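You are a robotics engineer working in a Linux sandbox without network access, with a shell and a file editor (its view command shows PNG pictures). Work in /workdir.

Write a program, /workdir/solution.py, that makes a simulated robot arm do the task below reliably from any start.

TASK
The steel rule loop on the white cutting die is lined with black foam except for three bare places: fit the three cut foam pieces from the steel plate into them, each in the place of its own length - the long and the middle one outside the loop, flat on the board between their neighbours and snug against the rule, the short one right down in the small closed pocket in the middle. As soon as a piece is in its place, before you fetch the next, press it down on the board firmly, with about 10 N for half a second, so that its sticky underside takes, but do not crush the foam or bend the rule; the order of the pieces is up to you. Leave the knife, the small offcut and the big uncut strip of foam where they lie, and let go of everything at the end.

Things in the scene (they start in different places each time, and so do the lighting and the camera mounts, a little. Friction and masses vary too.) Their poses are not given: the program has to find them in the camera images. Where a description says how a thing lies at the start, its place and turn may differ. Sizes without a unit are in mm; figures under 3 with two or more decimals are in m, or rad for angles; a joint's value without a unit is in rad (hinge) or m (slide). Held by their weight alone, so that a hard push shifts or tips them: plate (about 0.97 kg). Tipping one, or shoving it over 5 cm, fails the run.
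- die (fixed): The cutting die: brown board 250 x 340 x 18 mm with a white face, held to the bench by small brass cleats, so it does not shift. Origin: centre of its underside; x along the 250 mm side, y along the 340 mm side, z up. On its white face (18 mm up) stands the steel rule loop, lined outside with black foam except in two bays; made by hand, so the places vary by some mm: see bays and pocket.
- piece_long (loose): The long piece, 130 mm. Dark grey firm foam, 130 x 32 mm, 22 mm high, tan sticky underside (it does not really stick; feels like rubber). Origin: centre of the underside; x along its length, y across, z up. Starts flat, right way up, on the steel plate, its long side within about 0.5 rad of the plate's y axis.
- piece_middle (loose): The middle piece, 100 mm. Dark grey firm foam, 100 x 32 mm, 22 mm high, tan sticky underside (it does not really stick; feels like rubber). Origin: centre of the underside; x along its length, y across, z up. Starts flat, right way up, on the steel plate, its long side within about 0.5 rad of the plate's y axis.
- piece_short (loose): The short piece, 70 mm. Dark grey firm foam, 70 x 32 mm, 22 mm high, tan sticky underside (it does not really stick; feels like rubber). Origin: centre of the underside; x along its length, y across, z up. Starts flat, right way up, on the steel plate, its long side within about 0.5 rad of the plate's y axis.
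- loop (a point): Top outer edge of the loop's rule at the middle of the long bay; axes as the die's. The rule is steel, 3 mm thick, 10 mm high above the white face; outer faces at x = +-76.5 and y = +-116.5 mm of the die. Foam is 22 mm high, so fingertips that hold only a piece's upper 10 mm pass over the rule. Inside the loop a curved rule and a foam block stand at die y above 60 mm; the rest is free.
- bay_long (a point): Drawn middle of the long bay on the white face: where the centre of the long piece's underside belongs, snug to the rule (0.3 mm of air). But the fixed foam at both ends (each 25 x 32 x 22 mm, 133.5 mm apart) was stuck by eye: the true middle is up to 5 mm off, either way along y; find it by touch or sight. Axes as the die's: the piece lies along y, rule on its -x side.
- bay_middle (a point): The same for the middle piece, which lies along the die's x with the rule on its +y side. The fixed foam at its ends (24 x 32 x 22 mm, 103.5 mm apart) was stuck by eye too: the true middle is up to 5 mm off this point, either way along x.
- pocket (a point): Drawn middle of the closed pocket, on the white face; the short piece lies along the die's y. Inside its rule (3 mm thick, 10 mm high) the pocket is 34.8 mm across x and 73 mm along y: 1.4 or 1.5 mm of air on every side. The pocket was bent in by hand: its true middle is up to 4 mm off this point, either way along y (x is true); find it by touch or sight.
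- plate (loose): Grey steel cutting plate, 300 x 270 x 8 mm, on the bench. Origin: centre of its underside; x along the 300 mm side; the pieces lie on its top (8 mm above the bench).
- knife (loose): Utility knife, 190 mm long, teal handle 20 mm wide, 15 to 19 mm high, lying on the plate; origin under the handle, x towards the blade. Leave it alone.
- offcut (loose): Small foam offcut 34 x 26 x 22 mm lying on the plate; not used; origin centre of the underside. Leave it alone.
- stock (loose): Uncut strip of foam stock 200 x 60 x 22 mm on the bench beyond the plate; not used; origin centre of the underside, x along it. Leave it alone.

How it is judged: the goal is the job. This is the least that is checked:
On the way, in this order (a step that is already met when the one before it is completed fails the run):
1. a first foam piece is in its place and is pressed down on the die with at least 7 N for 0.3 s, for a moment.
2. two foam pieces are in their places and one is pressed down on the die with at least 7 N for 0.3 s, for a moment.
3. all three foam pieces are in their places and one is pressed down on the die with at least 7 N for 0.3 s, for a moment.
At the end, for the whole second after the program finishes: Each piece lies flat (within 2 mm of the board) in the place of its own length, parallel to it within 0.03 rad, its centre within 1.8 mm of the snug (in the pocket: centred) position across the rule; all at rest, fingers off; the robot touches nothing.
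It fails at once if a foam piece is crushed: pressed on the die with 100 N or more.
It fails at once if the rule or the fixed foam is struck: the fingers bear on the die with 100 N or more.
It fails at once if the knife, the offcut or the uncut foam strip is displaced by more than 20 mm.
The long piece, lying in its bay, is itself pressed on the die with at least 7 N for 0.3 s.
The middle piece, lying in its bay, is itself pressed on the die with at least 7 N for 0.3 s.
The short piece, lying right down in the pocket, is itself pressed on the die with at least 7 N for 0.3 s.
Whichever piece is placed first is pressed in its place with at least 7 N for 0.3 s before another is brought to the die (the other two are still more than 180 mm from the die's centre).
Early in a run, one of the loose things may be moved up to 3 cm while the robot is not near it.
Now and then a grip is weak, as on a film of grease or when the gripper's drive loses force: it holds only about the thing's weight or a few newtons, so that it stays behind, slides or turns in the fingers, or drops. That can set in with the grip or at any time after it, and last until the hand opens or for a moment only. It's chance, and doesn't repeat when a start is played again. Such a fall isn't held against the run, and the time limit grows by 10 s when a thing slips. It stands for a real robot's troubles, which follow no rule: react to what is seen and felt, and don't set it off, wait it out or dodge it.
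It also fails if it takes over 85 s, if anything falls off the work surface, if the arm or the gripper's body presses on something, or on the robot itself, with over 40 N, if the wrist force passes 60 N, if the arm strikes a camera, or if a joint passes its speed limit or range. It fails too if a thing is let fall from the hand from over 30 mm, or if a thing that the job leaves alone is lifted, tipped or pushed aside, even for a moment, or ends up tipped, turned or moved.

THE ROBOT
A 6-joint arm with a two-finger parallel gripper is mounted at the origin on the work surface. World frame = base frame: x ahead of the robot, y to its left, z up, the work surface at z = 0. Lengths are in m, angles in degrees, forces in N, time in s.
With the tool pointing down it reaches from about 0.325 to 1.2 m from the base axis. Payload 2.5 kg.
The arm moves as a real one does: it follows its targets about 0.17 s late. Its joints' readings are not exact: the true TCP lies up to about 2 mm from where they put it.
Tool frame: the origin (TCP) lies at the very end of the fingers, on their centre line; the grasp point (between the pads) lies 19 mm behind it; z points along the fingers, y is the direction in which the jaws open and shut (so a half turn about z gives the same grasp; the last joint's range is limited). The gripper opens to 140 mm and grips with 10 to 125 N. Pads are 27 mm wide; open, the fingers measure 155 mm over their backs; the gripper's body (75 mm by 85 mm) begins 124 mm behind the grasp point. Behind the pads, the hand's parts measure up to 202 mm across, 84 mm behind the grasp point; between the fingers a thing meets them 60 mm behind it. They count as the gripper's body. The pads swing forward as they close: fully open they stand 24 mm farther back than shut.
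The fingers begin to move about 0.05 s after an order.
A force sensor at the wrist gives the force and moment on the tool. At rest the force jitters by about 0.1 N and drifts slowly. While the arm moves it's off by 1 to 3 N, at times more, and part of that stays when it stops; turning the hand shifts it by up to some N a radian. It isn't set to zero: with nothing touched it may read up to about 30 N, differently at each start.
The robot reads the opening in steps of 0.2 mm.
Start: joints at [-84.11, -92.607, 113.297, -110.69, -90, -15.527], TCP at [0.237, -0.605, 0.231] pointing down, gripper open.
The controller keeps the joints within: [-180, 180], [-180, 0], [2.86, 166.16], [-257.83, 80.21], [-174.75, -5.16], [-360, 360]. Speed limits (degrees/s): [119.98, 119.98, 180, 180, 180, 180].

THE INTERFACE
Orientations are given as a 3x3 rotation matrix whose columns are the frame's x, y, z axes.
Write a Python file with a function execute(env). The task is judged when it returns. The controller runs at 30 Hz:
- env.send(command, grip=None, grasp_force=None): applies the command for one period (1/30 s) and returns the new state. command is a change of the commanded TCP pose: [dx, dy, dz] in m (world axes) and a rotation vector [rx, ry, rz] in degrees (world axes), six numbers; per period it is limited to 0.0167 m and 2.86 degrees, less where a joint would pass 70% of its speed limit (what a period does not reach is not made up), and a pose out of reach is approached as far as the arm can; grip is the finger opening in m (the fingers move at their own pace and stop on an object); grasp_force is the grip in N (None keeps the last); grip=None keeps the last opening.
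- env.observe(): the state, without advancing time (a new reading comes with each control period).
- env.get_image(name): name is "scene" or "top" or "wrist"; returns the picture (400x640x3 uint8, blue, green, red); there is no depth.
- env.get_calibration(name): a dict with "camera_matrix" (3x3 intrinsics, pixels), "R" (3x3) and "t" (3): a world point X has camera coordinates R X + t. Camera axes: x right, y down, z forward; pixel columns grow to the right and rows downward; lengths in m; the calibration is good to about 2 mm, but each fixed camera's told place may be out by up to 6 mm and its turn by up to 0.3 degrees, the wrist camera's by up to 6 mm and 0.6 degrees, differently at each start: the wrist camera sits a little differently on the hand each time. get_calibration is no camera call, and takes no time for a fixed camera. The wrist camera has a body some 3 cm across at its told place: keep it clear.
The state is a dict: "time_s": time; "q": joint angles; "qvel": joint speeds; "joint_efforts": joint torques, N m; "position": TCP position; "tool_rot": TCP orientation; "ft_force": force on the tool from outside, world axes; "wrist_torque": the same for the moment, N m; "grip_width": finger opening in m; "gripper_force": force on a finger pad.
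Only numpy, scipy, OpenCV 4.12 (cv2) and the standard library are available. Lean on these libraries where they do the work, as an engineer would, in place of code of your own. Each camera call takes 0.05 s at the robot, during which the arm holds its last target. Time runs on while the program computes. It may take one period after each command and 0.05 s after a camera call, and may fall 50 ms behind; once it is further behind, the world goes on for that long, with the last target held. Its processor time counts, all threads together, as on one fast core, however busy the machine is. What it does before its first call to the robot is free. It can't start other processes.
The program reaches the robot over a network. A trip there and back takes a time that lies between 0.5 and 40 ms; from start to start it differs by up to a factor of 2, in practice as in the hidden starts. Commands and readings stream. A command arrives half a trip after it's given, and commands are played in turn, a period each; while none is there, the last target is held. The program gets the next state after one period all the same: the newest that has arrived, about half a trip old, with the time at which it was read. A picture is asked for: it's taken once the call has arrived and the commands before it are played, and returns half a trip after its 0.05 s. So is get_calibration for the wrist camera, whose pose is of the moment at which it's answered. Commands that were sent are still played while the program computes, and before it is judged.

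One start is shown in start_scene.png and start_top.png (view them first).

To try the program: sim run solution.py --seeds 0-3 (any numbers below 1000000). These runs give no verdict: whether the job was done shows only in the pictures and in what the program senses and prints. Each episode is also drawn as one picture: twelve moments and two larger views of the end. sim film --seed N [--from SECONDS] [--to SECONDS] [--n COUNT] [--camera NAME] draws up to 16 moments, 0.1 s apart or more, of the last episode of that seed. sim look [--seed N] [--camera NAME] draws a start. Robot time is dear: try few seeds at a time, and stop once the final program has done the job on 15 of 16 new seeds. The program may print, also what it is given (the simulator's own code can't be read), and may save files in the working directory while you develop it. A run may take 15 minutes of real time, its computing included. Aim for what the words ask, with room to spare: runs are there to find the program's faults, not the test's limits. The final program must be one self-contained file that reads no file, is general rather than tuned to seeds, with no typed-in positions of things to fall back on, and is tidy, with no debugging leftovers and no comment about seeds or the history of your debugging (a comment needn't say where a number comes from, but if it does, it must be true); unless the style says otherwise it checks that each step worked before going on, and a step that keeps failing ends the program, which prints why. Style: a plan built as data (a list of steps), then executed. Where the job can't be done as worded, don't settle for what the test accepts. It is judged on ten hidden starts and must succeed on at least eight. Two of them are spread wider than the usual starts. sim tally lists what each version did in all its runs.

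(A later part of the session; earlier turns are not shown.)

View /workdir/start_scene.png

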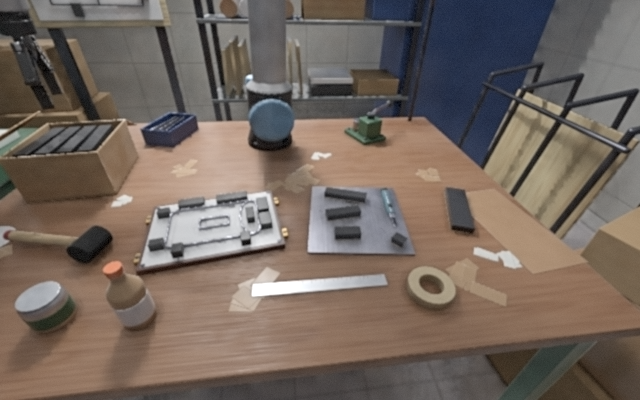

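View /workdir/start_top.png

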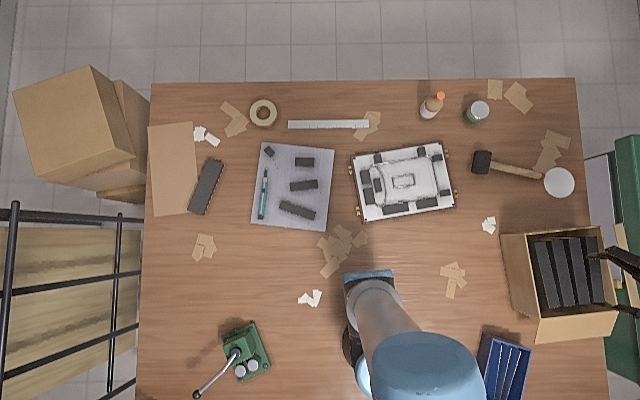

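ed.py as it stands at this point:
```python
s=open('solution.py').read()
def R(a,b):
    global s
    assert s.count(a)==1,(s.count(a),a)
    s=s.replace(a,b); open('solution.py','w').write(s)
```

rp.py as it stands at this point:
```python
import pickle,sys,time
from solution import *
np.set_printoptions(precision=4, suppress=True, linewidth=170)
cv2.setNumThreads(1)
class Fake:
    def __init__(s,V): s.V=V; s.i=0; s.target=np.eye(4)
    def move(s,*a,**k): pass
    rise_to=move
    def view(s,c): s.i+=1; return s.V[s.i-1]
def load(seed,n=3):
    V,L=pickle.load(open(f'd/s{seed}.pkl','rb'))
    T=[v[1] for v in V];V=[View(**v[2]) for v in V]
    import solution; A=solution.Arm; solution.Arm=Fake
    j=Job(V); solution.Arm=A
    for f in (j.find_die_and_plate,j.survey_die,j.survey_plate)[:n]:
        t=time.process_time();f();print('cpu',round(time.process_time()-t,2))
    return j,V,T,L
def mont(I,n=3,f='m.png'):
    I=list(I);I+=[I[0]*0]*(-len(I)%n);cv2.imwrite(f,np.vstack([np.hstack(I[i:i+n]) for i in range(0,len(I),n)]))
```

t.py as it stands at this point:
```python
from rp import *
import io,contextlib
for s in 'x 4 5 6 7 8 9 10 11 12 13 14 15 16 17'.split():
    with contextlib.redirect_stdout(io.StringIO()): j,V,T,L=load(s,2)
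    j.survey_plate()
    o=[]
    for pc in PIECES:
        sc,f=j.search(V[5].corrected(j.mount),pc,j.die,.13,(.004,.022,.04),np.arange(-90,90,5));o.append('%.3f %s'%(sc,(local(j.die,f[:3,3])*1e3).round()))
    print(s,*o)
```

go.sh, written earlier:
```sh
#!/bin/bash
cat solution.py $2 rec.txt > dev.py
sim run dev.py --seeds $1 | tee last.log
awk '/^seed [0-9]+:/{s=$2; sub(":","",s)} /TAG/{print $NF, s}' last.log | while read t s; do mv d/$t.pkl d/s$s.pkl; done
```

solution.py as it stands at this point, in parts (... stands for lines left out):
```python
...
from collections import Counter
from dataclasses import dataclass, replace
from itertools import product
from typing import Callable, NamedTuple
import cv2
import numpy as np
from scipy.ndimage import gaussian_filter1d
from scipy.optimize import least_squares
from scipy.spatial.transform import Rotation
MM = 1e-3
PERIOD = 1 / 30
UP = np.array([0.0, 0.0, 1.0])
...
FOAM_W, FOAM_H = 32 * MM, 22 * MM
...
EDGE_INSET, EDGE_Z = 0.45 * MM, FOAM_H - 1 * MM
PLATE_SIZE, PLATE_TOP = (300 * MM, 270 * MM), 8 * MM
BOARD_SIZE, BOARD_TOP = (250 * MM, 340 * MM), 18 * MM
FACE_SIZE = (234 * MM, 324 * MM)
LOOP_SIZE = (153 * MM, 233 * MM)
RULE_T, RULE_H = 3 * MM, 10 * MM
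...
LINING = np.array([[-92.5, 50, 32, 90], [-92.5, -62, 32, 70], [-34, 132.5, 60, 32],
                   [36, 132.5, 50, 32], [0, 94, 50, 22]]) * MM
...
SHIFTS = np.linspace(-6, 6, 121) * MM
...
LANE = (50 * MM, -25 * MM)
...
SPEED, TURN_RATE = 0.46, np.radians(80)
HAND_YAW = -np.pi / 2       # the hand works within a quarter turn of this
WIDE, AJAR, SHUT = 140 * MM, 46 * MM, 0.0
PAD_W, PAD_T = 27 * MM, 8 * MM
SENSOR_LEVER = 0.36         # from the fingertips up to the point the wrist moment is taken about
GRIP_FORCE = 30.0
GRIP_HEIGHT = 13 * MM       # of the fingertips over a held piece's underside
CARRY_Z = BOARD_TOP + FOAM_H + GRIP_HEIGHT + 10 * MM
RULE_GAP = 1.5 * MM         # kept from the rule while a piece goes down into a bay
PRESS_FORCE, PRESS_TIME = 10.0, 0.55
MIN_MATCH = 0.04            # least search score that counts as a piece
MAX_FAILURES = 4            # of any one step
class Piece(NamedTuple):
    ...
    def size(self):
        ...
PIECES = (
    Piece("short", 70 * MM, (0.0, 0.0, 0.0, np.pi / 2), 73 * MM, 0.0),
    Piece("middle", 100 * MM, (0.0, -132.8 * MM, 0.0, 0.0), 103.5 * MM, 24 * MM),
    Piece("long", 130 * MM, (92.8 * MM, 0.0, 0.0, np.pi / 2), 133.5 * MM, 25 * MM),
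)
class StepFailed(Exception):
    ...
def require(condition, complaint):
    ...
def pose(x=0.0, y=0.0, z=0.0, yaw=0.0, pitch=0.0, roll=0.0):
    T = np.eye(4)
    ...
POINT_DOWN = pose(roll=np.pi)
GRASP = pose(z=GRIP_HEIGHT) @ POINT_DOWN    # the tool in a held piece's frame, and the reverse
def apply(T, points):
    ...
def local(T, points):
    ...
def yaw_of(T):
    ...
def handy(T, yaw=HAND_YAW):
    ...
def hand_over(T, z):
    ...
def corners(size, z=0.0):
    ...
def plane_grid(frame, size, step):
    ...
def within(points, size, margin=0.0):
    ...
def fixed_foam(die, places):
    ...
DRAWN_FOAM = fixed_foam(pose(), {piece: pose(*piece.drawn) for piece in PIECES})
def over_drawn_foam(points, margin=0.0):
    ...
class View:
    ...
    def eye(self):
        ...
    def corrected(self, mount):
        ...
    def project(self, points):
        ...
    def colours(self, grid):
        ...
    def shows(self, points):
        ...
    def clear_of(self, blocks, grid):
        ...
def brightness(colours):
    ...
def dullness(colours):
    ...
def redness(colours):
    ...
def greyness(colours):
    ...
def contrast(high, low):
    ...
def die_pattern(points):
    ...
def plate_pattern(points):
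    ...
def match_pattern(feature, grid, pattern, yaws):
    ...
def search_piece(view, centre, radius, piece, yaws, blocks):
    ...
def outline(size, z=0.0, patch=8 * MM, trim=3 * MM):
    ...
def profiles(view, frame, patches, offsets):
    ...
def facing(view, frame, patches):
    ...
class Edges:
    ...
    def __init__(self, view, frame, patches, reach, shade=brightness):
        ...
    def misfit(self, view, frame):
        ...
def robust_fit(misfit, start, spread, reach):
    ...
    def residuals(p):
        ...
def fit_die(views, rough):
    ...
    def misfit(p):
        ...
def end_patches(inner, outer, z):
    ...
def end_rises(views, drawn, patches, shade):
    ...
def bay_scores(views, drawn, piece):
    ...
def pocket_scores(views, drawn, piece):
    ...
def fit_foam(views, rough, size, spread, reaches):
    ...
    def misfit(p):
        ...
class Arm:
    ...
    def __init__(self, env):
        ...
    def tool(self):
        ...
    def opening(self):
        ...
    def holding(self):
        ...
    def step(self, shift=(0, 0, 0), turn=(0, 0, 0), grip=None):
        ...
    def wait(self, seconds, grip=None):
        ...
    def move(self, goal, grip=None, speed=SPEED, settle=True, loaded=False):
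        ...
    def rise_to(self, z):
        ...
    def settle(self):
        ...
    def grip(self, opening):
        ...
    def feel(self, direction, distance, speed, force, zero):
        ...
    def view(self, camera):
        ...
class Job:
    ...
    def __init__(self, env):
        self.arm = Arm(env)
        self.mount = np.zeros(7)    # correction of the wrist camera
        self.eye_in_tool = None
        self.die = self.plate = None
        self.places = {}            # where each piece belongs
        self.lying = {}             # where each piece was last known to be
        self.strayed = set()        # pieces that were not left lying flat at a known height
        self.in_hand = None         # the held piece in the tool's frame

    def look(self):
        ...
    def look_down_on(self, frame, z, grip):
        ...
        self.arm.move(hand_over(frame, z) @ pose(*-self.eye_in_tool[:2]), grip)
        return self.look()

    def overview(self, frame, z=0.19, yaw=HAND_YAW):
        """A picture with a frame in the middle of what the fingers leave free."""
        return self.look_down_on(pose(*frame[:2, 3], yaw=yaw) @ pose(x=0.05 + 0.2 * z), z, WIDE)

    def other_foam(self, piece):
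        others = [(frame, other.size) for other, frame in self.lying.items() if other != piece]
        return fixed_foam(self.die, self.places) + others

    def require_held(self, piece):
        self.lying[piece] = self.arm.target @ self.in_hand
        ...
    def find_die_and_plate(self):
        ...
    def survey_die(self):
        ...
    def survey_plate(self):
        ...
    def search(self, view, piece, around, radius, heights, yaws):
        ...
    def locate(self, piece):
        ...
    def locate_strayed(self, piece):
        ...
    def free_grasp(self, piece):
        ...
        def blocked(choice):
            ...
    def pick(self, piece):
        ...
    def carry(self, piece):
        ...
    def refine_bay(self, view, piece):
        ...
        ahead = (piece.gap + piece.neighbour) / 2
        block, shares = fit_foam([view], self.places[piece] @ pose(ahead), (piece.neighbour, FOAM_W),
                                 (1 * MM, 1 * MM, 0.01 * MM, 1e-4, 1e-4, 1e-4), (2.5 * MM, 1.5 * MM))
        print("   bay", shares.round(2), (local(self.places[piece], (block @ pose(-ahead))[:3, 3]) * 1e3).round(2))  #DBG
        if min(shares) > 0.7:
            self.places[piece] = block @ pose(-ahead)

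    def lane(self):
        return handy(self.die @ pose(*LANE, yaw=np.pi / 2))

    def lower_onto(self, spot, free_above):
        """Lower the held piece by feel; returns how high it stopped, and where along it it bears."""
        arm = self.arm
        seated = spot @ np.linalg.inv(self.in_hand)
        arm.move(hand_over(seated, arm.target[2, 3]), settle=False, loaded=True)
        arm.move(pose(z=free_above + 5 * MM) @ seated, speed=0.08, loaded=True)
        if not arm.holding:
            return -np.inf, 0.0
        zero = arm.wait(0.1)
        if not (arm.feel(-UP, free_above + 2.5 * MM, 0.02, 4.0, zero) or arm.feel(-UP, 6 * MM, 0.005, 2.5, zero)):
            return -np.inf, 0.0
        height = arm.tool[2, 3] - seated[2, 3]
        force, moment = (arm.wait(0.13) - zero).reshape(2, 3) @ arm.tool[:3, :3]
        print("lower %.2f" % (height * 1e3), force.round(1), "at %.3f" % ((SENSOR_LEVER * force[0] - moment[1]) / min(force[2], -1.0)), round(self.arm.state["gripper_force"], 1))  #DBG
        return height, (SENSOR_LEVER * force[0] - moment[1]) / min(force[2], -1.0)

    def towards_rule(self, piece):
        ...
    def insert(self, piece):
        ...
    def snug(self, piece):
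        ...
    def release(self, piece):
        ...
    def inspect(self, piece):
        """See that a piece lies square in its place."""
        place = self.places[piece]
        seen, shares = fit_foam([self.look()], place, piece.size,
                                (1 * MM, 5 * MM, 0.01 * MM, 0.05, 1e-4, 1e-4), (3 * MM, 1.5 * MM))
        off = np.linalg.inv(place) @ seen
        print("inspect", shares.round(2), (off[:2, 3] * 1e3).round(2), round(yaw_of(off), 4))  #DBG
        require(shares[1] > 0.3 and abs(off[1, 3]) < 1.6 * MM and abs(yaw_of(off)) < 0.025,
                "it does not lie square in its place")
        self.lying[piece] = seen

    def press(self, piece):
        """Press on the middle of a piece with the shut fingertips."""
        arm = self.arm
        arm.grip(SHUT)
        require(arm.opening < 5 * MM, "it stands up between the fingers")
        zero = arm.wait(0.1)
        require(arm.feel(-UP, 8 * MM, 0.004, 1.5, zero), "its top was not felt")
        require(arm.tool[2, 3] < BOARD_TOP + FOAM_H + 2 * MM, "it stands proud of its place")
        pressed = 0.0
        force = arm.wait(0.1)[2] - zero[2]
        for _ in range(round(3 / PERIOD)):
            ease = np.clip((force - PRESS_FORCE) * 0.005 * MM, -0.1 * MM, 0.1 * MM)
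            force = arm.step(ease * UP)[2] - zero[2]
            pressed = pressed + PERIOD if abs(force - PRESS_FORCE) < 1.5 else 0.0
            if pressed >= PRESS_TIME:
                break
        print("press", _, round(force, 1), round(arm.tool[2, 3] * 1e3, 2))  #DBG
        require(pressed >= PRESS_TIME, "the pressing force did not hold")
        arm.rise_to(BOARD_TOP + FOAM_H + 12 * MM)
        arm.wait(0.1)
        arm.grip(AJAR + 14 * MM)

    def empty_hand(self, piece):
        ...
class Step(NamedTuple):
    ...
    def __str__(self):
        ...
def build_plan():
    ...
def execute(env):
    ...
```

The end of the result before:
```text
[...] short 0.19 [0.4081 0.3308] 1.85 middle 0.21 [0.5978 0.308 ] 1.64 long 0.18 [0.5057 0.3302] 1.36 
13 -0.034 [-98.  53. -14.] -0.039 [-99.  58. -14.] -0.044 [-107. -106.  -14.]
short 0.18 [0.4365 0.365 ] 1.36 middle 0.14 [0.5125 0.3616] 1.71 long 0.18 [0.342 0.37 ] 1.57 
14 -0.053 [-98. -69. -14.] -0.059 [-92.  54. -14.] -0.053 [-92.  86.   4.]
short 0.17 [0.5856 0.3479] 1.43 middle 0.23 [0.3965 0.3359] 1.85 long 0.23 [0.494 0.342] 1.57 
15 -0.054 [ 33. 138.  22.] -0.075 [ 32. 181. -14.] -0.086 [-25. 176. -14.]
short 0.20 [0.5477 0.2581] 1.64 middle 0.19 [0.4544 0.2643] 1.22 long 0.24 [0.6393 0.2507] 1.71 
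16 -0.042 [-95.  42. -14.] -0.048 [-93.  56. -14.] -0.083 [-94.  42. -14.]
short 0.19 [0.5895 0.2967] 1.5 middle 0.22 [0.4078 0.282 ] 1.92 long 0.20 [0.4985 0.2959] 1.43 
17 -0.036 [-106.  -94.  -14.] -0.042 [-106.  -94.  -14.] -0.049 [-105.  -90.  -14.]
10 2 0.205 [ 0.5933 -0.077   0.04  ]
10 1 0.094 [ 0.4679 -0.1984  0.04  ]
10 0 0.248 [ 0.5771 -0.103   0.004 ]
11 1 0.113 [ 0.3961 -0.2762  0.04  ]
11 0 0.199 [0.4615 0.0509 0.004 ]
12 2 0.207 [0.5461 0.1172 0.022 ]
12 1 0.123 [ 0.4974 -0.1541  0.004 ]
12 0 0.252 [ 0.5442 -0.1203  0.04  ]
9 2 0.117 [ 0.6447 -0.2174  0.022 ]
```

```bash
cd /workdir; python3 - <<'E'
from ed import R
R('''        for piece in PIECES:
            score, found''','''        for piece in sorted(PIECES, key=lambda p: -p.length):
            score, found''')
R("        x, opening = min(choices, key=blocked)\n        return pose(x) @ GRASP, opening\n","        return min((choice for choice in choices if (piece, *choice) not in self.balked), key=blocked)\n")
R("The tool's pose on a piece, near its middle, and an opening at which no other foam is in the way.","A spot along a piece, near its middle, and an opening at which no other foam is in the way.")
R("        grasp, opening = self.free_grasp(piece)\n","        x, opening = self.free_grasp(piece)\n        grasp = pose(x) @ GRASP\n")
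R('''        stopped = arm.feel(goal[:3, 2], 13 * MM, 0.015, 4.0, arm.wait(PERIOD))
        require(not stopped, "the fingers met something on the way down")
''','''        if arm.feel(goal[:3, 2], 13 * MM, 0.015, 4.0, arm.wait(PERIOD)):
            self.balked.add((piece, x, opening))
            raise StepFailed("the fingers met something on the way down")
''')
R("        self.in_hand = None         #","        self.balked = set()         # grasps at which the fingers met something\n        self.in_hand = None         #")
R('''        if self.in_hand is not None and arm.holding:
''','''        arm.wait(0.17)
        if self.in_hand is not None and 8 * MM < arm.opening < FOAM_W + 6 * MM:
''')
R("return abs(self.opening - FOAM_W) < 6 * MM","return FOAM_H / 2 < self.opening < FOAM_W + 6 * MM")
R("self.in_hand is not None and 8 * MM < arm.opening < FOAM_W + 6 * MM","self.in_hand is not None and arm.holding")
R('''        self.in_hand = np.linalg.inv(grasp)
        self.require_held(piece)
''','''        require(abs(arm.opening - FOAM_W) < 6 * MM, "the fingers did not close on its width")
        self.in_hand = np.linalg.inv(grasp)
''')
R('''        arm.grip(AJAR)
        self.in_hand = None
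        arm.rise_to(CARRY_Z)''','''        arm.grip(AJAR if arm.opening < FOAM_W + 2 * MM or arm.state["gripper_force"] > 2 else arm.opening)
        self.in_hand = None
        arm.rise_to(CARRY_Z)''')
R('''AJAR if arm.opening < FOAM_W + 2 * MM or arm.state["gripper_force"] > 2 else arm.opening''','''max(arm.opening, FOAM_W) + 6 * MM''')
E
cp drop.txt drop2.txt; cat >> drop2.txt <<'E'
_sd = Job.survey_die
def survey_die(self):
    _sd(self); self.places[PIECES[0]] = self.places[PIECES[0]] @ pose(.0033)
Job.survey_die = survey_die
E
echo '[{"long":4.3}]' > drop.json; ./go.sh 8 drop2.txt;  echo '[{"short":3.6,"middle":1.75}]' > drop.json; ./go.sh 13 drop.txt
```

```text
seed 8: ran (83.02 s, 0.93 s of it while the program computed)
  peaks (forces smoothed over 0.04 s; joint_speed as a share of its limit): {'wrist_N': 29.91, 'joint_speed': 0.53}
  printed:
    [0.0] die 102.3 0.576 -0.114 0.42 plate 0.91 0.420 0.342 -0.10
    [0.1] fit [ 0.5772 -0.1108  0.018 ] 0.3989 [-0.001   0.0017] [-0.4  0.9  1.1 -3.3  1.1 -4.   1.1] 1.0 short 1.9 (0.29 r0.37) middle 1.2 (0.60 r0.18) long 1.0 (0.77 r0.03) 
    [7.7] long 0.18 [0.4137 0.3141] 1.78 middle 0.19 [0.3284 0.3243] 1.22 short 0.22 [0.502 0.306] 1.57 
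    [9.7] near 0.21 locate [1. 1.] [0.5041 0.3068 0.008 ] -1.55
    [11.1] grip 30.0 30.1 0.0 0.046
    [14.2] held [1. 1.] [ 0.53 -0.36 12.75] [ 0.0001 -0.0005] 0.029999 29.7
    [16.0] lower 9.53 [ -1.2   0.1 -11.3] at 0.031 30.3
    The short piece caught 10 mm above the board.
    lower 8.95 [  0.6  -0.3 -10. ] at 0.031 30.4
    The short piece caught 9 mm above the board.
    lower 0.33 [-0.5  0.2 -6.2] at -0.040 30.4
    [21.9] [22.8] press 31 10.3 39.06
    [26.7] inspect [1.   0.62] [-2.66  0.42] -0.0014
    [26.8] near 0.21 locate [0.83 1.  ] [0.3296 0.3238 0.008 ] -1.933
    [28.9] grip 30.0 30.4 0.0 0.046
    [32.0] held [1. 1.] [ 0.62 -0.59 12.58] [ 0.0001 -0.0006] 0.029999 29.9
       bay [1. 1.] [0.04 1.01 0.  ]
    [34.3] lower 0.40 [ 0.9  0.7 -7.2] at -0.011 30.3
    [37.7] snug True [ 0.   -0.24  1.15]
    [38.5] [39.4] press 35 9.9 39.07
    [43.4] inspect [1.   0.83] [-2.19  0.34] -0.0004
    [43.5] near 0.17 locate [1. 1.] [0.4138 0.3132 0.008 ] -1.399
    [45.8] grip 30.0 30.1 0.0 0.046
    [48.8] held [1. 1.] [ 0.54 -0.44 12.77] [-0.0001 -0.002 ] 0.029999 29.7
       bay [1.   0.75] [-0.48 -0.09  0.  ]
    [50.6] INJECT 52.5417 [ 0.6636 -0.0743  0.0422]
    lower 6.68 [ -2.7   0.9 -22.1] at 0.001 28.9
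    The long piece caught 7 mm above the board.
    lower 6.79 [ -4.2   2.3 -21.6] at -0.006 31.3
    The long piece caught 7 mm above the board.
    lower 6.77 [ -2.2   1.1 -21.9] at -0.004 31.8
    The long piece caught 7 mm above the board.
    lower 6.80 [ -2.6   1.1 -22.1] at 0.002 31.8
    The long piece caught 7 mm above the board.
    insert (long piece) failed: it does not go into its place
    lower 6.79 [ -2.7   0.8 -23. ] at 0.001 31.9
    [63.8] stray 0.18 [ 0.6359 -0.1186  0.04  ] -1.172 fit [1.   0.93] [ 0.6333 -0.114   0.017 ] -1.174 [-0.0008 -0.0158]
    [67.3] grip 30.2 30.2 0.0 0.046
    [70.5] held [1. 1.] [ 0.24 -0.42 12.28] [-0.0008 -0.0025] 0.030228 29.9
       bay [1. 1.] [-0.22  0.13  0.  ]
    [71.5] lower -0.50 [-0.9  0.7 -7.4] at -0.004 30.4
    [75.0] snug True [-0.06 -0.88  0.67]
    [76.0] [76.8] press 34 9.9 39.04
    [80.8] inspect [0.5  0.87] [0.44 0.02] 0.0014
    All three pieces are in their places and pressed down.
    TAG 4a672d95
seed 8 drawn, picture: /workdir/pics/film_26_8.png
1 run
seed 13: ran (88.38 s, 1.3 s of it while the program computed)
  peaks (forces smoothed over 0.04 s; joint_speed as a share of its limit): {'wrist_N': 20.88, 'joint_speed': 0.63}
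  printed:
    [0.0] die 97.8 0.600 -0.120 -0.35 plate 0.70 0.510 0.360 -0.03
    [0.1] fit [ 0.5973 -0.1248  0.018 ] -0.3409 [-0.0011  0.0012] [ 4.7  1.1 -1.  -8.3  1.7  3.6  0.4] 1.0 short -2.6 (0.26 r0.46) middle -4.4 (0.71 r0.05) long -3.9 (0.44 r0.03) 
    [7.7] long 0.19 [0.5057 0.3302] 1.36 middle 0.22 [0.5978 0.308 ] 1.64 short 0.18 [0.4082 0.3357] 1.92 
    [9.7] near 0.21 locate [1. 1.] [0.4085 0.3326 0.008 ] -1.254
    [11.2] grip 30.0 30.2 0.0 0.046
    [14.3] held [1. 1.] [ 0.74 -0.64 12.55] [-0.0002  0.0005] 0.029999 29.8
    [16.4] INJECT 17.3583 [ 0.5978 -0.1215  0.0517]
    insert (short piece) failed: it is not in the fingers
    [18.5] stray 0.24 [ 0.5994 -0.1249  0.022 ] -1.912 fit [1.   0.88] [ 0.5967 -0.1211  0.017 ] -1.912 [-0.0108 -0.0271]
    [21.9] grip 30.2 30.2 0.0 0.046
    [25.2] held [0.5 1. ] [ 0.74 -0.55 15.37] [-0.0004 -0.0008] 0.029312 33.9
    carry (short piece) failed: it has shifted in the fingers
    lower 5.61 [ -0.3   3.2 -16.9] at -0.009 34.7
    [29.7] stray 0.23 [ 0.6392 -0.1641  0.022 ] -1.824 fit [1. 1.] [ 0.6368 -0.1646  0.0171] -1.923 [-0.0305 -0.0311]
    [33.1] grip 30.2 30.1 0.0 0.046
    [36.4] held [1. 1.] [ 0.03 -0.5  13.83] [-0.0004 -0.0009] 0.030228 29.8
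    [37.0] lower 0.37 [-0.1  1.4 -6.2] at -0.024 30.2
    [40.2] [41.0] press 32 10.1 39.08
    [45.0] inspect [1.   0.69] [0.65 1.09] 0.002
    [45.1] near 0.17 locate [1. 1.] [0.5983 0.3061 0.008 ] -1.49
    [47.1] grip 30.2 29.9 0.0 0.046
    [50.2] INJECT 51.3833 [ 0.5469 -0.0904  0.063 ]
    carry (middle piece) failed: it is not in the fingers
    [52.6] stray 0.15 [ 0.5415 -0.212   0.04  ] -0.341 fit [1.   0.94] [ 0.535  -0.2049  0.0286] -0.295 [-0.2187  0.0518]
    [56.2] grip 30.2 29.8 0.0 0.046
    [59.5] held [1. 1.] [ 0.65 -0.68 11.67] [ 0.0002 -0.0004] 0.030228 29.4
       bay [1. 1.] [-0.11 -0.16  0.  ]
    [60.5] lower 0.36 [-0.9 -0.1 -5.9] at 0.026 29.8
    [64.1] snug True [0.01 0.61 1.02]
    [65.0] [65.9] press 30 10.2 39.04
    [69.8] inspect [0.5  0.92] [-0.21  0.3 ] 0.0027
    [69.8] near 0.20 locate [1. 1.] [0.5068 0.3302 0.008 ] -1.782
    [72.2] grip 30.0 30.1 0.0 0.046
    [75.1] held [1. 1.] [ 0.61 -0.76 12.7 ] [-0.0007 -0.0018] 0.029999 29.7
       bay [1. 1.] [-0.02  0.29  0.  ]
    [77.0] lower 0.38 [-0.2  1.6 -7.2] at 0.003 30.1
    [80.4] snug True [ 0.   -0.3   1.13]
    [81.2] [82.1] press 36 10.1 39.04
    [86.1] inspect [0.67 1.  ] [0.14 0.39] 0.002
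    All three pieces are in their places and pressed down.
    TAG c09ee2cb
seed 13 drawn, picture: /workdir/pics/film_27_13.png
1 run
```

```bash
cd /workdir; python3 - <<'E'
from ed import R
R("            if height < 5 * MM:\n","            if height < 0.72 * wall:\n")
R('''        require(shares[1] > 0.3 and abs(off[1, 3]) < 1.6 * MM and''','''        # The pocket's rule keeps a piece within 1.4 mm; the rest allows for the camera's error.
        leeway = 1.5 * MM if piece.neighbour else 2.4 * MM
        require(shares[1] > 0.3 and abs(off[1, 3]) < leeway and''')
E
cat > t.py <<'E'
from rp import *
import io,contextlib
I=[]
for s in 'x 4 5 6 7 8 9 11 13'.split():
    with contextlib.redirect_stdout(io.StringIO()): j,V,T,L=load(s,2)
    pl=j.places[PIECES[0]]
    v=[v for v in V[8:] if np.linalg.norm(v.tool[:2,3]-pl[:2,3])<.006 and v.tool[2,3]<.056][-1].corrected(j.mount)
    m=v.colours(plane_grid(pl@pose(z=.016),(.1,.05),1.6e-4)).astype(np.uint8)
    for y in (-20.4,-17.4,17.4,20.4): cv2.line(m,(0,round(156+y/.16*.975)),(70,round(156+y/.16*.975)),(0,0,255))
    I.append(m)
mont(I,3)
E
python3 t.py
```

View /workdir/m.png

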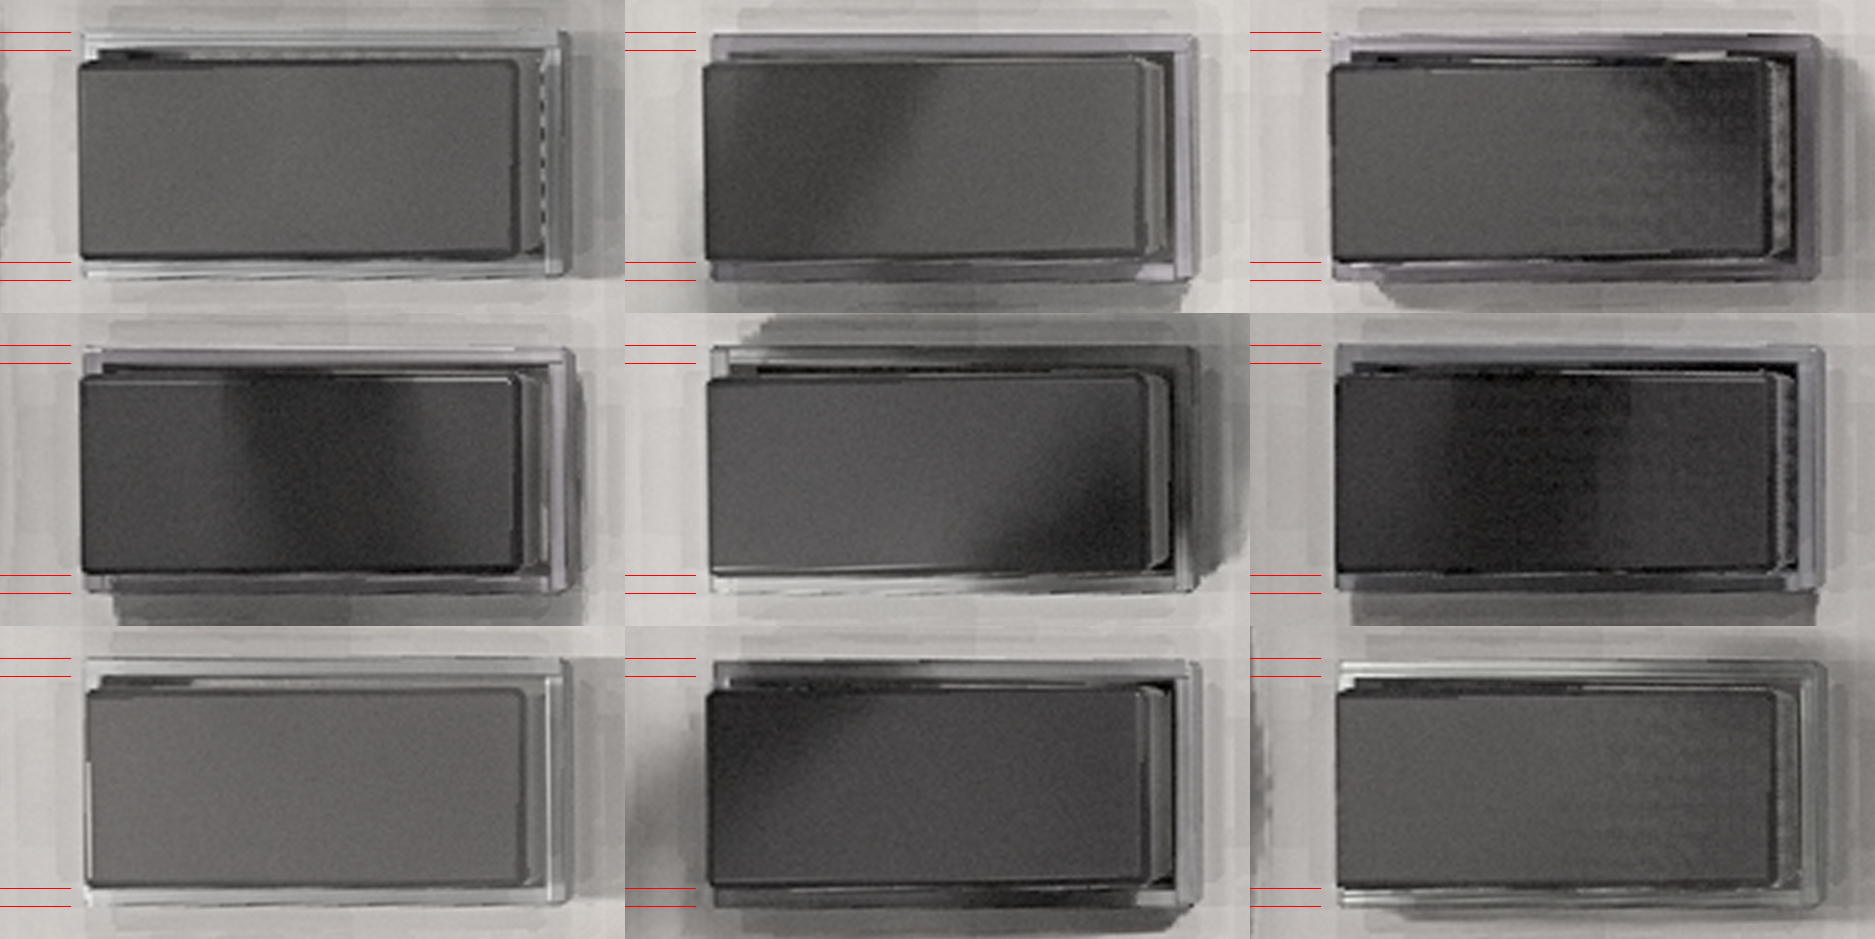

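```bash
cd /workdir; cp solution.py dbg_src.py; sed -i '/#DBG/d' solution.py; python3 - <<'E'
from ed import R
R('''        self.lying[piece] = seen
''','''        print(f"The {piece.name} piece is seen {abs(off[1, 3]) / MM:.1f} mm and {abs(yaw_of(off)):.3f} rad off true.")
        self.lying[piece] = place
''')
R('''"the pressing force did not hold")
''','''"the pressing force did not hold")
        print(f"The {piece.name} piece is pressed with {force:.1f} N, "
              f"its top {(arm.tool[2, 3] - BOARD_TOP) / MM:.1f} mm above the board.")
''')
R("# pieces that were not left lying flat at a known height","# pieces that may no longer lie flat at a known height")
R("    def lane(self):\n        return handy(self.die @ pose(*LANE, yaw=np.pi / 2))\n\n","")
R("    def other_foam(","    def lane(self):\n        return handy(self.die @ pose(*LANE, yaw=np.pi / 2))\n\n    def other_foam(")
R('''returns how high it stopped, and where along it it bears."""''','''returns how high it stopped, and where along it it bears.

        The height is -inf if nothing was felt, as when the piece is gone or yields in a weak grip.
        """''')
E
sed -n '/^class Job/,$p' solution.py; awk 'length>120' solution.py; sim run solution.py --seeds 100-103
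```

```text
class Job:
    """The steps of the plan and what they have found out. The die's frame is on its white face."""

    def __init__(self, env):
        self.arm = Arm(env)
        self.mount = np.zeros(7)    # correction of the wrist camera
        self.eye_in_tool = None
        self.die = self.plate = None
        self.places = {}            # where each piece belongs
        self.lying = {}             # where each piece was last known to be
        self.strayed = set()        # pieces that may no longer lie flat at a known height
        self.balked = set()         # grasps at which the fingers met something
        self.in_hand = None         # the held piece in the tool's frame

    def look(self):
        return self.arm.view("wrist").corrected(self.mount)

    def look_down_on(self, frame, z, grip):
        """A picture with the wrist camera straight over a frame and the fingertips at height z."""
        self.arm.rise_to(min(z, CARRY_Z + 15 * MM))
        self.arm.move(hand_over(frame, z) @ pose(*-self.eye_in_tool[:2]), grip)
        return self.look()

    def overview(self, frame, z=0.19, yaw=HAND_YAW):
        """A picture with a frame in the middle of what the fingers leave free."""
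        return self.look_down_on(pose(*frame[:2, 3], yaw=yaw) @ pose(x=0.05 + 0.2 * z), z, WIDE)

    def lane(self):
        return handy(self.die @ pose(*LANE, yaw=np.pi / 2))

    def other_foam(self, piece):
        others = [(frame, other.size) for other, frame in self.lying.items() if other != piece]
        return fixed_foam(self.die, self.places) + others

    def require_held(self, piece):
        self.lying[piece] = self.arm.target @ self.in_hand
        require(self.arm.holding, "it is not in the fingers")

    def find_die_and_plate(self):
        view = self.arm.view("top")
        grid = plane_grid(pose(x=0.6, z=BOARD_TOP), (1.0, 1.6), 6 * MM)
        colours = view.colours(grid)
        score, x, y, yaw = match_pattern(colours.min(-1), grid, die_pattern, np.radians(np.arange(-180, 180, 4)))
        require(score > 30, "the die is not in the top picture")
        self.die = pose(x, y, BOARD_TOP, yaw)
        grey = greyness(colours) * ~within(local(self.die, grid), BOARD_SIZE)
        score, x, y, yaw = match_pattern(grey, grid, plate_pattern, np.radians(np.arange(-90, 90, 4)))
        require(score > 0.25, "the plate is not in the top picture")
        self.plate = pose(x, y, PLATE_TOP, yaw)

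    def survey_die(self):
        """Measure the die, its places and the wrist camera from several heights and turns."""
        self.mount = np.zeros(7)
        view = self.look()
        self.eye_in_tool = local(view.tool, view.eye)
        stations = ((0.0, 0.0, 0.24, 0.6), (0.0, -0.07, 0.09, 0.9), (0.04, 0.0, 0.09, 0.0),
                    (0.0, 0.0, 0.10, -0.8), (0.0, 0.0, 0.22, -0.6))
        views = [self.overview(self.die @ pose(x, y), z, HAND_YAW + turn) for x, y, z, turn in stations]
        die, mount, share = fit_die(views, self.die)
        require(share > 0.6, "the die's outline does not fit the wrist pictures")
        self.die, self.mount = die, mount
        views = [view.corrected(mount) for view in views]
        self.eye_in_tool = local(views[0].tool, views[0].eye)
        for piece in PIECES:
            drawn = handy(die @ pose(*piece.drawn))
            scores = (bay_scores if piece.neighbour else pocket_scores)(views, drawn, piece)
            require(scores.max() > 0.05, f"the ends of the {piece.name} piece's place cannot be made out")
            self.places[piece] = drawn @ pose(x=SHIFTS[scores.argmax()])

    def survey_plate(self):
        view = self.overview(self.plate)
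        self.lying = {}
        for piece in sorted(PIECES, key=lambda p: -p.length):
            score, found = search_piece(view, self.plate, 0.15, piece, np.radians(np.arange(0, 180, 4)),
                                        self.other_foam(piece))
            require(score > MIN_MATCH, f"the {piece.name} piece is not on the plate")
            self.lying[piece] = found

    def search(self, view, piece, around, radius, heights, yaws):
        """Best (score, pose) of a piece near a frame, lying at one of the given heights."""
        return max((search_piece(view, pose(*around[:2, 3], z, yaw_of(around)), radius, piece,
                                 np.radians(yaws), self.other_foam(piece)) for z in heights),
                   key=lambda match: match[0])

    def locate(self, piece):
        """Measure where a piece lies, from close by."""
        if piece in self.strayed:
            return self.locate_strayed(piece)
        rough = handy(self.lying[piece])
        self.strayed.add(piece)
        for _ in range(3):
            view = self.look_down_on(rough @ pose(x=piece.length / 2), CARRY_Z, AJAR + 30 * MM)
            score, found = self.search(view, piece, rough, 0.04, [rough[2, 3]], np.arange(-30, 31, 3))
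            moved, rough = np.linalg.norm((found - rough)[:2, 3]), found
            if moved < 12 * MM:
                break
        found, shares = fit_foam([view], rough, piece.size, (0.01, 0.01, 0.1 * MM, 0.1, 1e-4, 1e-4), (5 * MM, 2 * MM))
        require(min(shares) > 0.45, "its outline is not where it was expected")
        self.lying[piece] = found

    def locate_strayed(self, piece):
        """Find a piece that may lie at any height and slant, first where it was last known to be."""
        last, heights = handy(self.lying[piece]), (4 * MM, BOARD_TOP + 4 * MM, BOARD_TOP + FOAM_H)
        for around in (last, self.plate, pose(*(self.plate + self.die)[:2, 3] / 2), self.die):
            view = self.overview(around, 0.15, yaw_of(last))
            score, rough = self.search(view, piece, around, 0.13, heights, np.arange(-90, 90, 5))
            if score > MIN_MATCH:
                break
        require(score > MIN_MATCH, "it is not to be seen")
        rough = handy(rough, (yaw_of(last) + HAND_YAW) / 2)
        views = [self.look_down_on(rough @ pose(x, y), CARRY_Z + 25 * MM, WIDE)
                 for x, y in ((piece.length / 2 + 10 * MM, 25 * MM), (piece.length / 2 - 35 * MM, -25 * MM))]
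        fits = [fit_foam(views + [view], rough @ pose(pitch=pitch), piece.size,
                         (0.01, 0.01, 0.01, 0.1, 0.2, 0.1), (8 * MM, 4 * MM, 2 * MM)) for pitch in (0, 0.2, -0.2)]
        found, shares = max(fits, key=lambda fit: sum(fit[1]))
        self.lying[piece] = rough
        require(min(shares) > 0.35 and found[2, 2] > 0.8, "it does not lie so that it can be picked up")
        found[2, 3] = max(found[2, 3], 0.0)
        self.lying[piece] = found

    def free_grasp(self, piece):
        """A spot along a piece, near its middle, and an opening at which no other foam is in the way."""
        def blocked(choice):
            x, opening = choice
            pads = plane_grid(self.lying[piece] @ pose(x) @ GRASP, (PAD_W, opening + 2 * PAD_T), 1 * MM)
            return sum(np.sum(within(local(frame, pads), size, 1 * MM) & (pads[..., 2] < frame[2, 3] + FOAM_H))
                       for frame, size in others)

        others = self.other_foam(piece)
        spots = [end * x for x in np.arange(0, (piece.length - PAD_W) / 2, 10 * MM) for end in (1, -1)]
        choices = [*product(spots, (AJAR, FOAM_W + 8 * MM)), *product(spots, [FOAM_W + 3 * MM])]
        return min((choice for choice in choices if (piece, *choice) not in self.balked), key=blocked)

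    def pick(self, piece):
        """Grip a piece by its upper edge and lift it."""
        arm = self.arm
        x, opening = self.free_grasp(piece)
        grasp = pose(x) @ GRASP
        goal = self.lying[piece] @ grasp
        arm.move(goal @ pose(z=-30 * MM), opening, settle=False)
        arm.move(goal @ pose(z=-13 * MM), speed=0.08)
        if arm.feel(goal[:3, 2], 13 * MM, 0.015, 4.0, arm.wait(PERIOD)):
            self.balked.add((piece, x, opening))
            raise StepFailed("the fingers met something on the way down")
        arm.wait(0.2)
        arm.grip(SHUT)
        require(abs(arm.opening - FOAM_W) < 6 * MM, "the fingers did not close on its width")
        self.in_hand = np.linalg.inv(grasp)
        arm.rise_to(max(CARRY_Z, goal[2, 3] + 15 * MM) + abs(goal[2, 0]) * piece.length / 2)
        arm.wait(0.1)
        self.require_held(piece)

    def carry(self, piece):
        """Bring a piece next to its place, where it shows against white, and measure it in the hand."""
        stop = self.places[piece] @ pose(x=-25 * MM) if piece.neighbour else self.lane()
        stop = stop @ pose(x=-self.in_hand[0, 3])
        self.arm.move(hand_over(stop, max(CARRY_Z, self.arm.target[2, 3])), loaded=True)
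        self.require_held(piece)
        view = self.look()
        held, shares = fit_foam([view], view.tool @ self.in_hand, piece.size,
                                (10 * MM, 0.5 * MM, 2 * MM, 0.003, 0.005, 1e-4), (10 * MM, 4 * MM, 1.5 * MM))
        in_hand = np.linalg.inv(view.tool) @ held
        require(min(shares) > 0.55 and abs(in_hand[2, 3] - GRIP_HEIGHT) < 3.5 * MM, "it has shifted in the fingers")
        self.in_hand = pose(*in_hand[:2, 3]) @ GRASP
        if piece.neighbour:
            self.refine_bay(view, piece)

    def refine_bay(self, view, piece):
        """Take a bay from its fixed foam in the picture of the held piece, so the arm's error cancels."""
        ahead = (piece.gap + piece.neighbour) / 2
        block, shares = fit_foam([view], self.places[piece] @ pose(ahead), (piece.neighbour, FOAM_W),
                                 (1 * MM, 1 * MM, 0.01 * MM, 1e-4, 1e-4, 1e-4), (2.5 * MM, 1.5 * MM))
        if min(shares) > 0.7:
            self.places[piece] = block @ pose(-ahead)

    def lower_onto(self, spot, free_above):
        """Lower the held piece by feel; returns how high it stopped, and where along it it bears.

        The height is -inf if nothing was felt, as when the piece is gone or yields in a weak grip.
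        """
        arm = self.arm
        seated = spot @ np.linalg.inv(self.in_hand)
        arm.move(hand_over(seated, arm.target[2, 3]), settle=False, loaded=True)
        arm.move(pose(z=free_above + 5 * MM) @ seated, speed=0.08, loaded=True)
        if not arm.holding:
            return -np.inf, 0.0
        zero = arm.wait(0.1)
        if not (arm.feel(-UP, free_above + 2.5 * MM, 0.02, 4.0, zero) or arm.feel(-UP, 6 * MM, 0.005, 2.5, zero)):
            return -np.inf, 0.0
        height = arm.tool[2, 3] - seated[2, 3]
        force, moment = (arm.wait(0.13) - zero).reshape(2, 3) @ arm.tool[:3, :3]
        return height, (SENSOR_LEVER * force[0] - moment[1]) / min(force[2], -1.0)

    def towards_rule(self, piece):
        across = self.places[piece][:3, 1]
        return across * np.sign((self.die - self.places[piece])[:3, 3] @ across)

    def insert(self, piece):
        """Lower a piece into its place; if one end catches, lift it and aim away from that end."""
        arm, aim = self.arm, self.places[piece]
        wall = FOAM_H if piece.neighbour else RULE_H
        if piece.neighbour:
            aim = pose(*-RULE_GAP * self.towards_rule(piece)) @ aim
        for _ in range(4):
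            height, bearing = self.lower_onto(aim, wall)
            self.require_held(piece)
            if height < 0.72 * wall:
                arm.move(aim @ pose(z=max(height, 0.0) + 0.6 * MM) @ np.linalg.inv(self.in_hand))
                return
            print(f"The {piece.name} piece caught {height / MM:.0f} mm above the board.")
            arm.rise_to(BOARD_TOP + wall + GRIP_HEIGHT + 5 * MM)
            aim = aim @ pose(x=-np.sign(bearing) * 1.5 * MM)
        raise StepFailed("it does not go into its place")

    def snug(self, piece):
        """Slide the held piece up to the rule."""
        arm, inward = self.arm, self.towards_rule(piece)
        touched = arm.feel(inward, RULE_GAP + 3 * MM, 0.004, 2.0, arm.wait(0.1))
        arm.wait(0.1)
        self.require_held(piece)
        require(touched, "the rule was not felt")

    def release(self, piece):
        self.arm.grip(AJAR)
        self.in_hand = None
        self.arm.move(hand_over(self.places[piece], BOARD_TOP + FOAM_H + 4 * MM), AJAR + 14 * MM)
        require(self.arm.opening > AJAR, "the fingers did not open")

    def inspect(self, piece):
        """See that a piece lies square in its place."""
        place = self.places[piece]
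        seen, shares = fit_foam([self.look()], place, piece.size,
                                (1 * MM, 5 * MM, 0.01 * MM, 0.05, 1e-4, 1e-4), (3 * MM, 1.5 * MM))
        off = np.linalg.inv(place) @ seen
        # The pocket's rule keeps a piece within 1.4 mm; the rest allows for the camera's error.
        leeway = 1.5 * MM if piece.neighbour else 2.4 * MM
        require(shares[1] > 0.3 and abs(off[1, 3]) < leeway and abs(yaw_of(off)) < 0.025,
                "it does not lie square in its place")
        print(f"The {piece.name} piece is seen {abs(off[1, 3]) / MM:.1f} mm and {abs(yaw_of(off)):.3f} rad off true.")
        self.lying[piece] = place

    def press(self, piece):
        """Press on the middle of a piece with the shut fingertips."""
        arm = self.arm
        arm.grip(SHUT)
        require(arm.opening < 5 * MM, "it stands up between the fingers")
        zero = arm.wait(0.1)
        require(arm.feel(-UP, 8 * MM, 0.004, 1.5, zero), "its top was not felt")
        require(arm.tool[2, 3] < BOARD_TOP + FOAM_H + 2 * MM, "it stands proud of its place")
        pressed = 0.0
        force = arm.wait(0.1)[2] - zero[2]
        for _ in range(round(3 / PERIOD)):
            ease = np.clip((force - PRESS_FORCE) * 0.005 * MM, -0.1 * MM, 0.1 * MM)
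            force = arm.step(ease * UP)[2] - zero[2]
            pressed = pressed + PERIOD if abs(force - PRESS_FORCE) < 1.5 else 0.0
            if pressed >= PRESS_TIME:
                break
        require(pressed >= PRESS_TIME, "the pressing force did not hold")
        print(f"The {piece.name} piece is pressed with {force:.1f} N, "
              f"its top {(arm.tool[2, 3] - BOARD_TOP) / MM:.1f} mm above the board.")
        arm.rise_to(BOARD_TOP + FOAM_H + 12 * MM)
        arm.wait(0.1)
        arm.grip(AJAR + 14 * MM)

    def empty_hand(self, piece):
        """After a failed step: lay a piece that is still held in the lane, and move clear."""
        arm = self.arm
        arm.wait(0.17)
        if self.in_hand is not None and arm.holding:
            arm.rise_to(CARRY_Z + 15 * MM)
            height, _ = self.lower_onto(self.lane(), FOAM_H)
            self.lying[piece] = arm.tool @ self.in_hand
            if abs(height) < 5 * MM:
                self.lying[piece] = self.lane()
                self.strayed.discard(piece)
        arm.grip(max(arm.opening, FOAM_W) + 6 * MM)
        self.in_hand = None
        arm.rise_to(CARRY_Z)


# ---------------------------------------------------------------- the plan

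class Step(NamedTuple):
    action: Callable
    args: tuple     # nothing, or the piece that is handled
    retry_from: int

    def __str__(self):
        return " ".join([self.action.__name__.replace("_", " "), *(f"({p.name} piece)" for p in self.args)])


def build_plan():
    plan = [Step(Job.find_die_and_plate, (), 0), Step(Job.survey_die, (), 1), Step(Job.survey_plate, (), 2)]
    for piece in PIECES:
        actions = [Job.locate, Job.pick, Job.carry, Job.insert, Job.snug, Job.release, Job.press, Job.inspect]
        if not piece.neighbour:
            actions.remove(Job.snug)
        plan += [Step(action, (piece,), len(plan)) for action in actions]
    return plan


def execute(env):
    cv2.setNumThreads(1)
    plan, job = build_plan(), Job(env)
    failures, index = Counter(), 0
    while index < len(plan):
        step = plan[index]
        try:
            step.action(job, *step.args)
            index += 1
        except StepFailed as reason:
            print(f"{step} failed: {reason}")
            failures[index] += 1
            if step.args:
                job.empty_hand(*step.args)
            if failures[index] == MAX_FAILURES:
                print(f"Giving up: {step} failed {MAX_FAILURES} times.")
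                return
            index = step.retry_from
    job.arm.move(hand_over(job.arm.target, CARRY_Z + 30 * MM))
    print("All three pieces are in their places and pressed down.")
seed 100: stopped at 85.00 s: out of time (85.0 s, 1.05 s of it while the program computed)
  peaks (forces smoothed over 0.04 s; joint_speed as a share of its limit): {'wrist_N': 11.91, 'joint_speed': 0.53}
  printed:
    carry (short piece) failed: it has shifted in the fingers
    The short piece is pressed with 10.2 N, its top 21.1 mm above the board.
    inspect (short piece) failed: it does not lie square in its place
    The short piece is pressed with 10.2 N, its top 21.1 mm above the board.
    The short piece is seen 0.4 mm and 0.000 rad off true.
    The middle piece is pressed with 10.2 N, its top 21.1 mm above the board.
    The middle piece is seen 0.5 mm and 0.001 rad off true.
    carry (long piece) failed: it has shifted in the fingers
seed 101: ran (71.98 s, 0.97 s of it while the program computed)
  peaks (forces smoothed over 0.04 s; joint_speed as a share of its limit): {'wrist_N': 10.37, 'joint_speed': 0.49}
  printed:
    carry (short piece) failed: it has shifted in the fingers
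    locate (short piece) failed: its outline is not where it was expected
    The short piece is pressed with 10.3 N, its top 21.1 mm above the board.
    The short piece is seen 0.8 mm and 0.003 rad off true.
    The middle piece is pressed with 10.0 N, its top 21.1 mm above the board.
    The middle piece is seen 0.4 mm and 0.001 rad off true.
    The long piece is pressed with 10.0 N, its top 21.1 mm above the board.
    The long piece is seen 0.1 mm and 0.002 rad off true.
    All three pieces are in their places and pressed down.
seed 102: ran (61.28 s, 0.68 s of it while the program computed)
  peaks (forces smoothed over 0.04 s; joint_speed as a share of its limit): {'wrist_N': 10.27, 'joint_speed': 0.5}
  printed:
    The short piece is pressed with 10.0 N, its top 21.1 mm above the board.
    The short piece is seen 0.8 mm and 0.003 rad off true.
    The middle piece is pressed with 10.0 N, its top 21.1 mm above the board.
    The middle piece is seen 0.1 mm and 0.001 rad off true.
    The long piece is pressed with 9.7 N, its top 21.1 mm above the board.
    The long piece is seen 0.2 mm and 0.001 rad off true.
    All three pieces are in their places and pressed down.
seed 103: ran (59.87 s, 0.64 s of it while the program computed)
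  peaks (forces smoothed over 0.04 s; joint_speed as a share of its limit): {'wrist_N': 10.2, 'joint_speed': 0.5}
  printed:
    The short piece is pressed with 10.0 N, its top 21.1 mm above the board.
    The short piece is seen 0.2 mm and 0.000 rad off true.
    The middle piece is pressed with 9.7 N, its top 21.1 mm above the board.
    The middle piece is seen 1.4 mm and 0.003 rad off true.
    The long piece is pressed with 9.8 N, its top 21.0 mm above the board.
    The long piece is seen 0.2 mm and 0.000 rad off true.
    All three pieces are in their places and pressed down.
seed 100 drawn, picture: /workdir/pics/film_31_100.png
seed 101 drawn, picture: /workdir/pics/film_31_101.png
seed 102 drawn, picture: /workdir/pics/film_31_102.png
seed 103 drawn, picture: /workdir/pics/film_31_103.png
4 run
```

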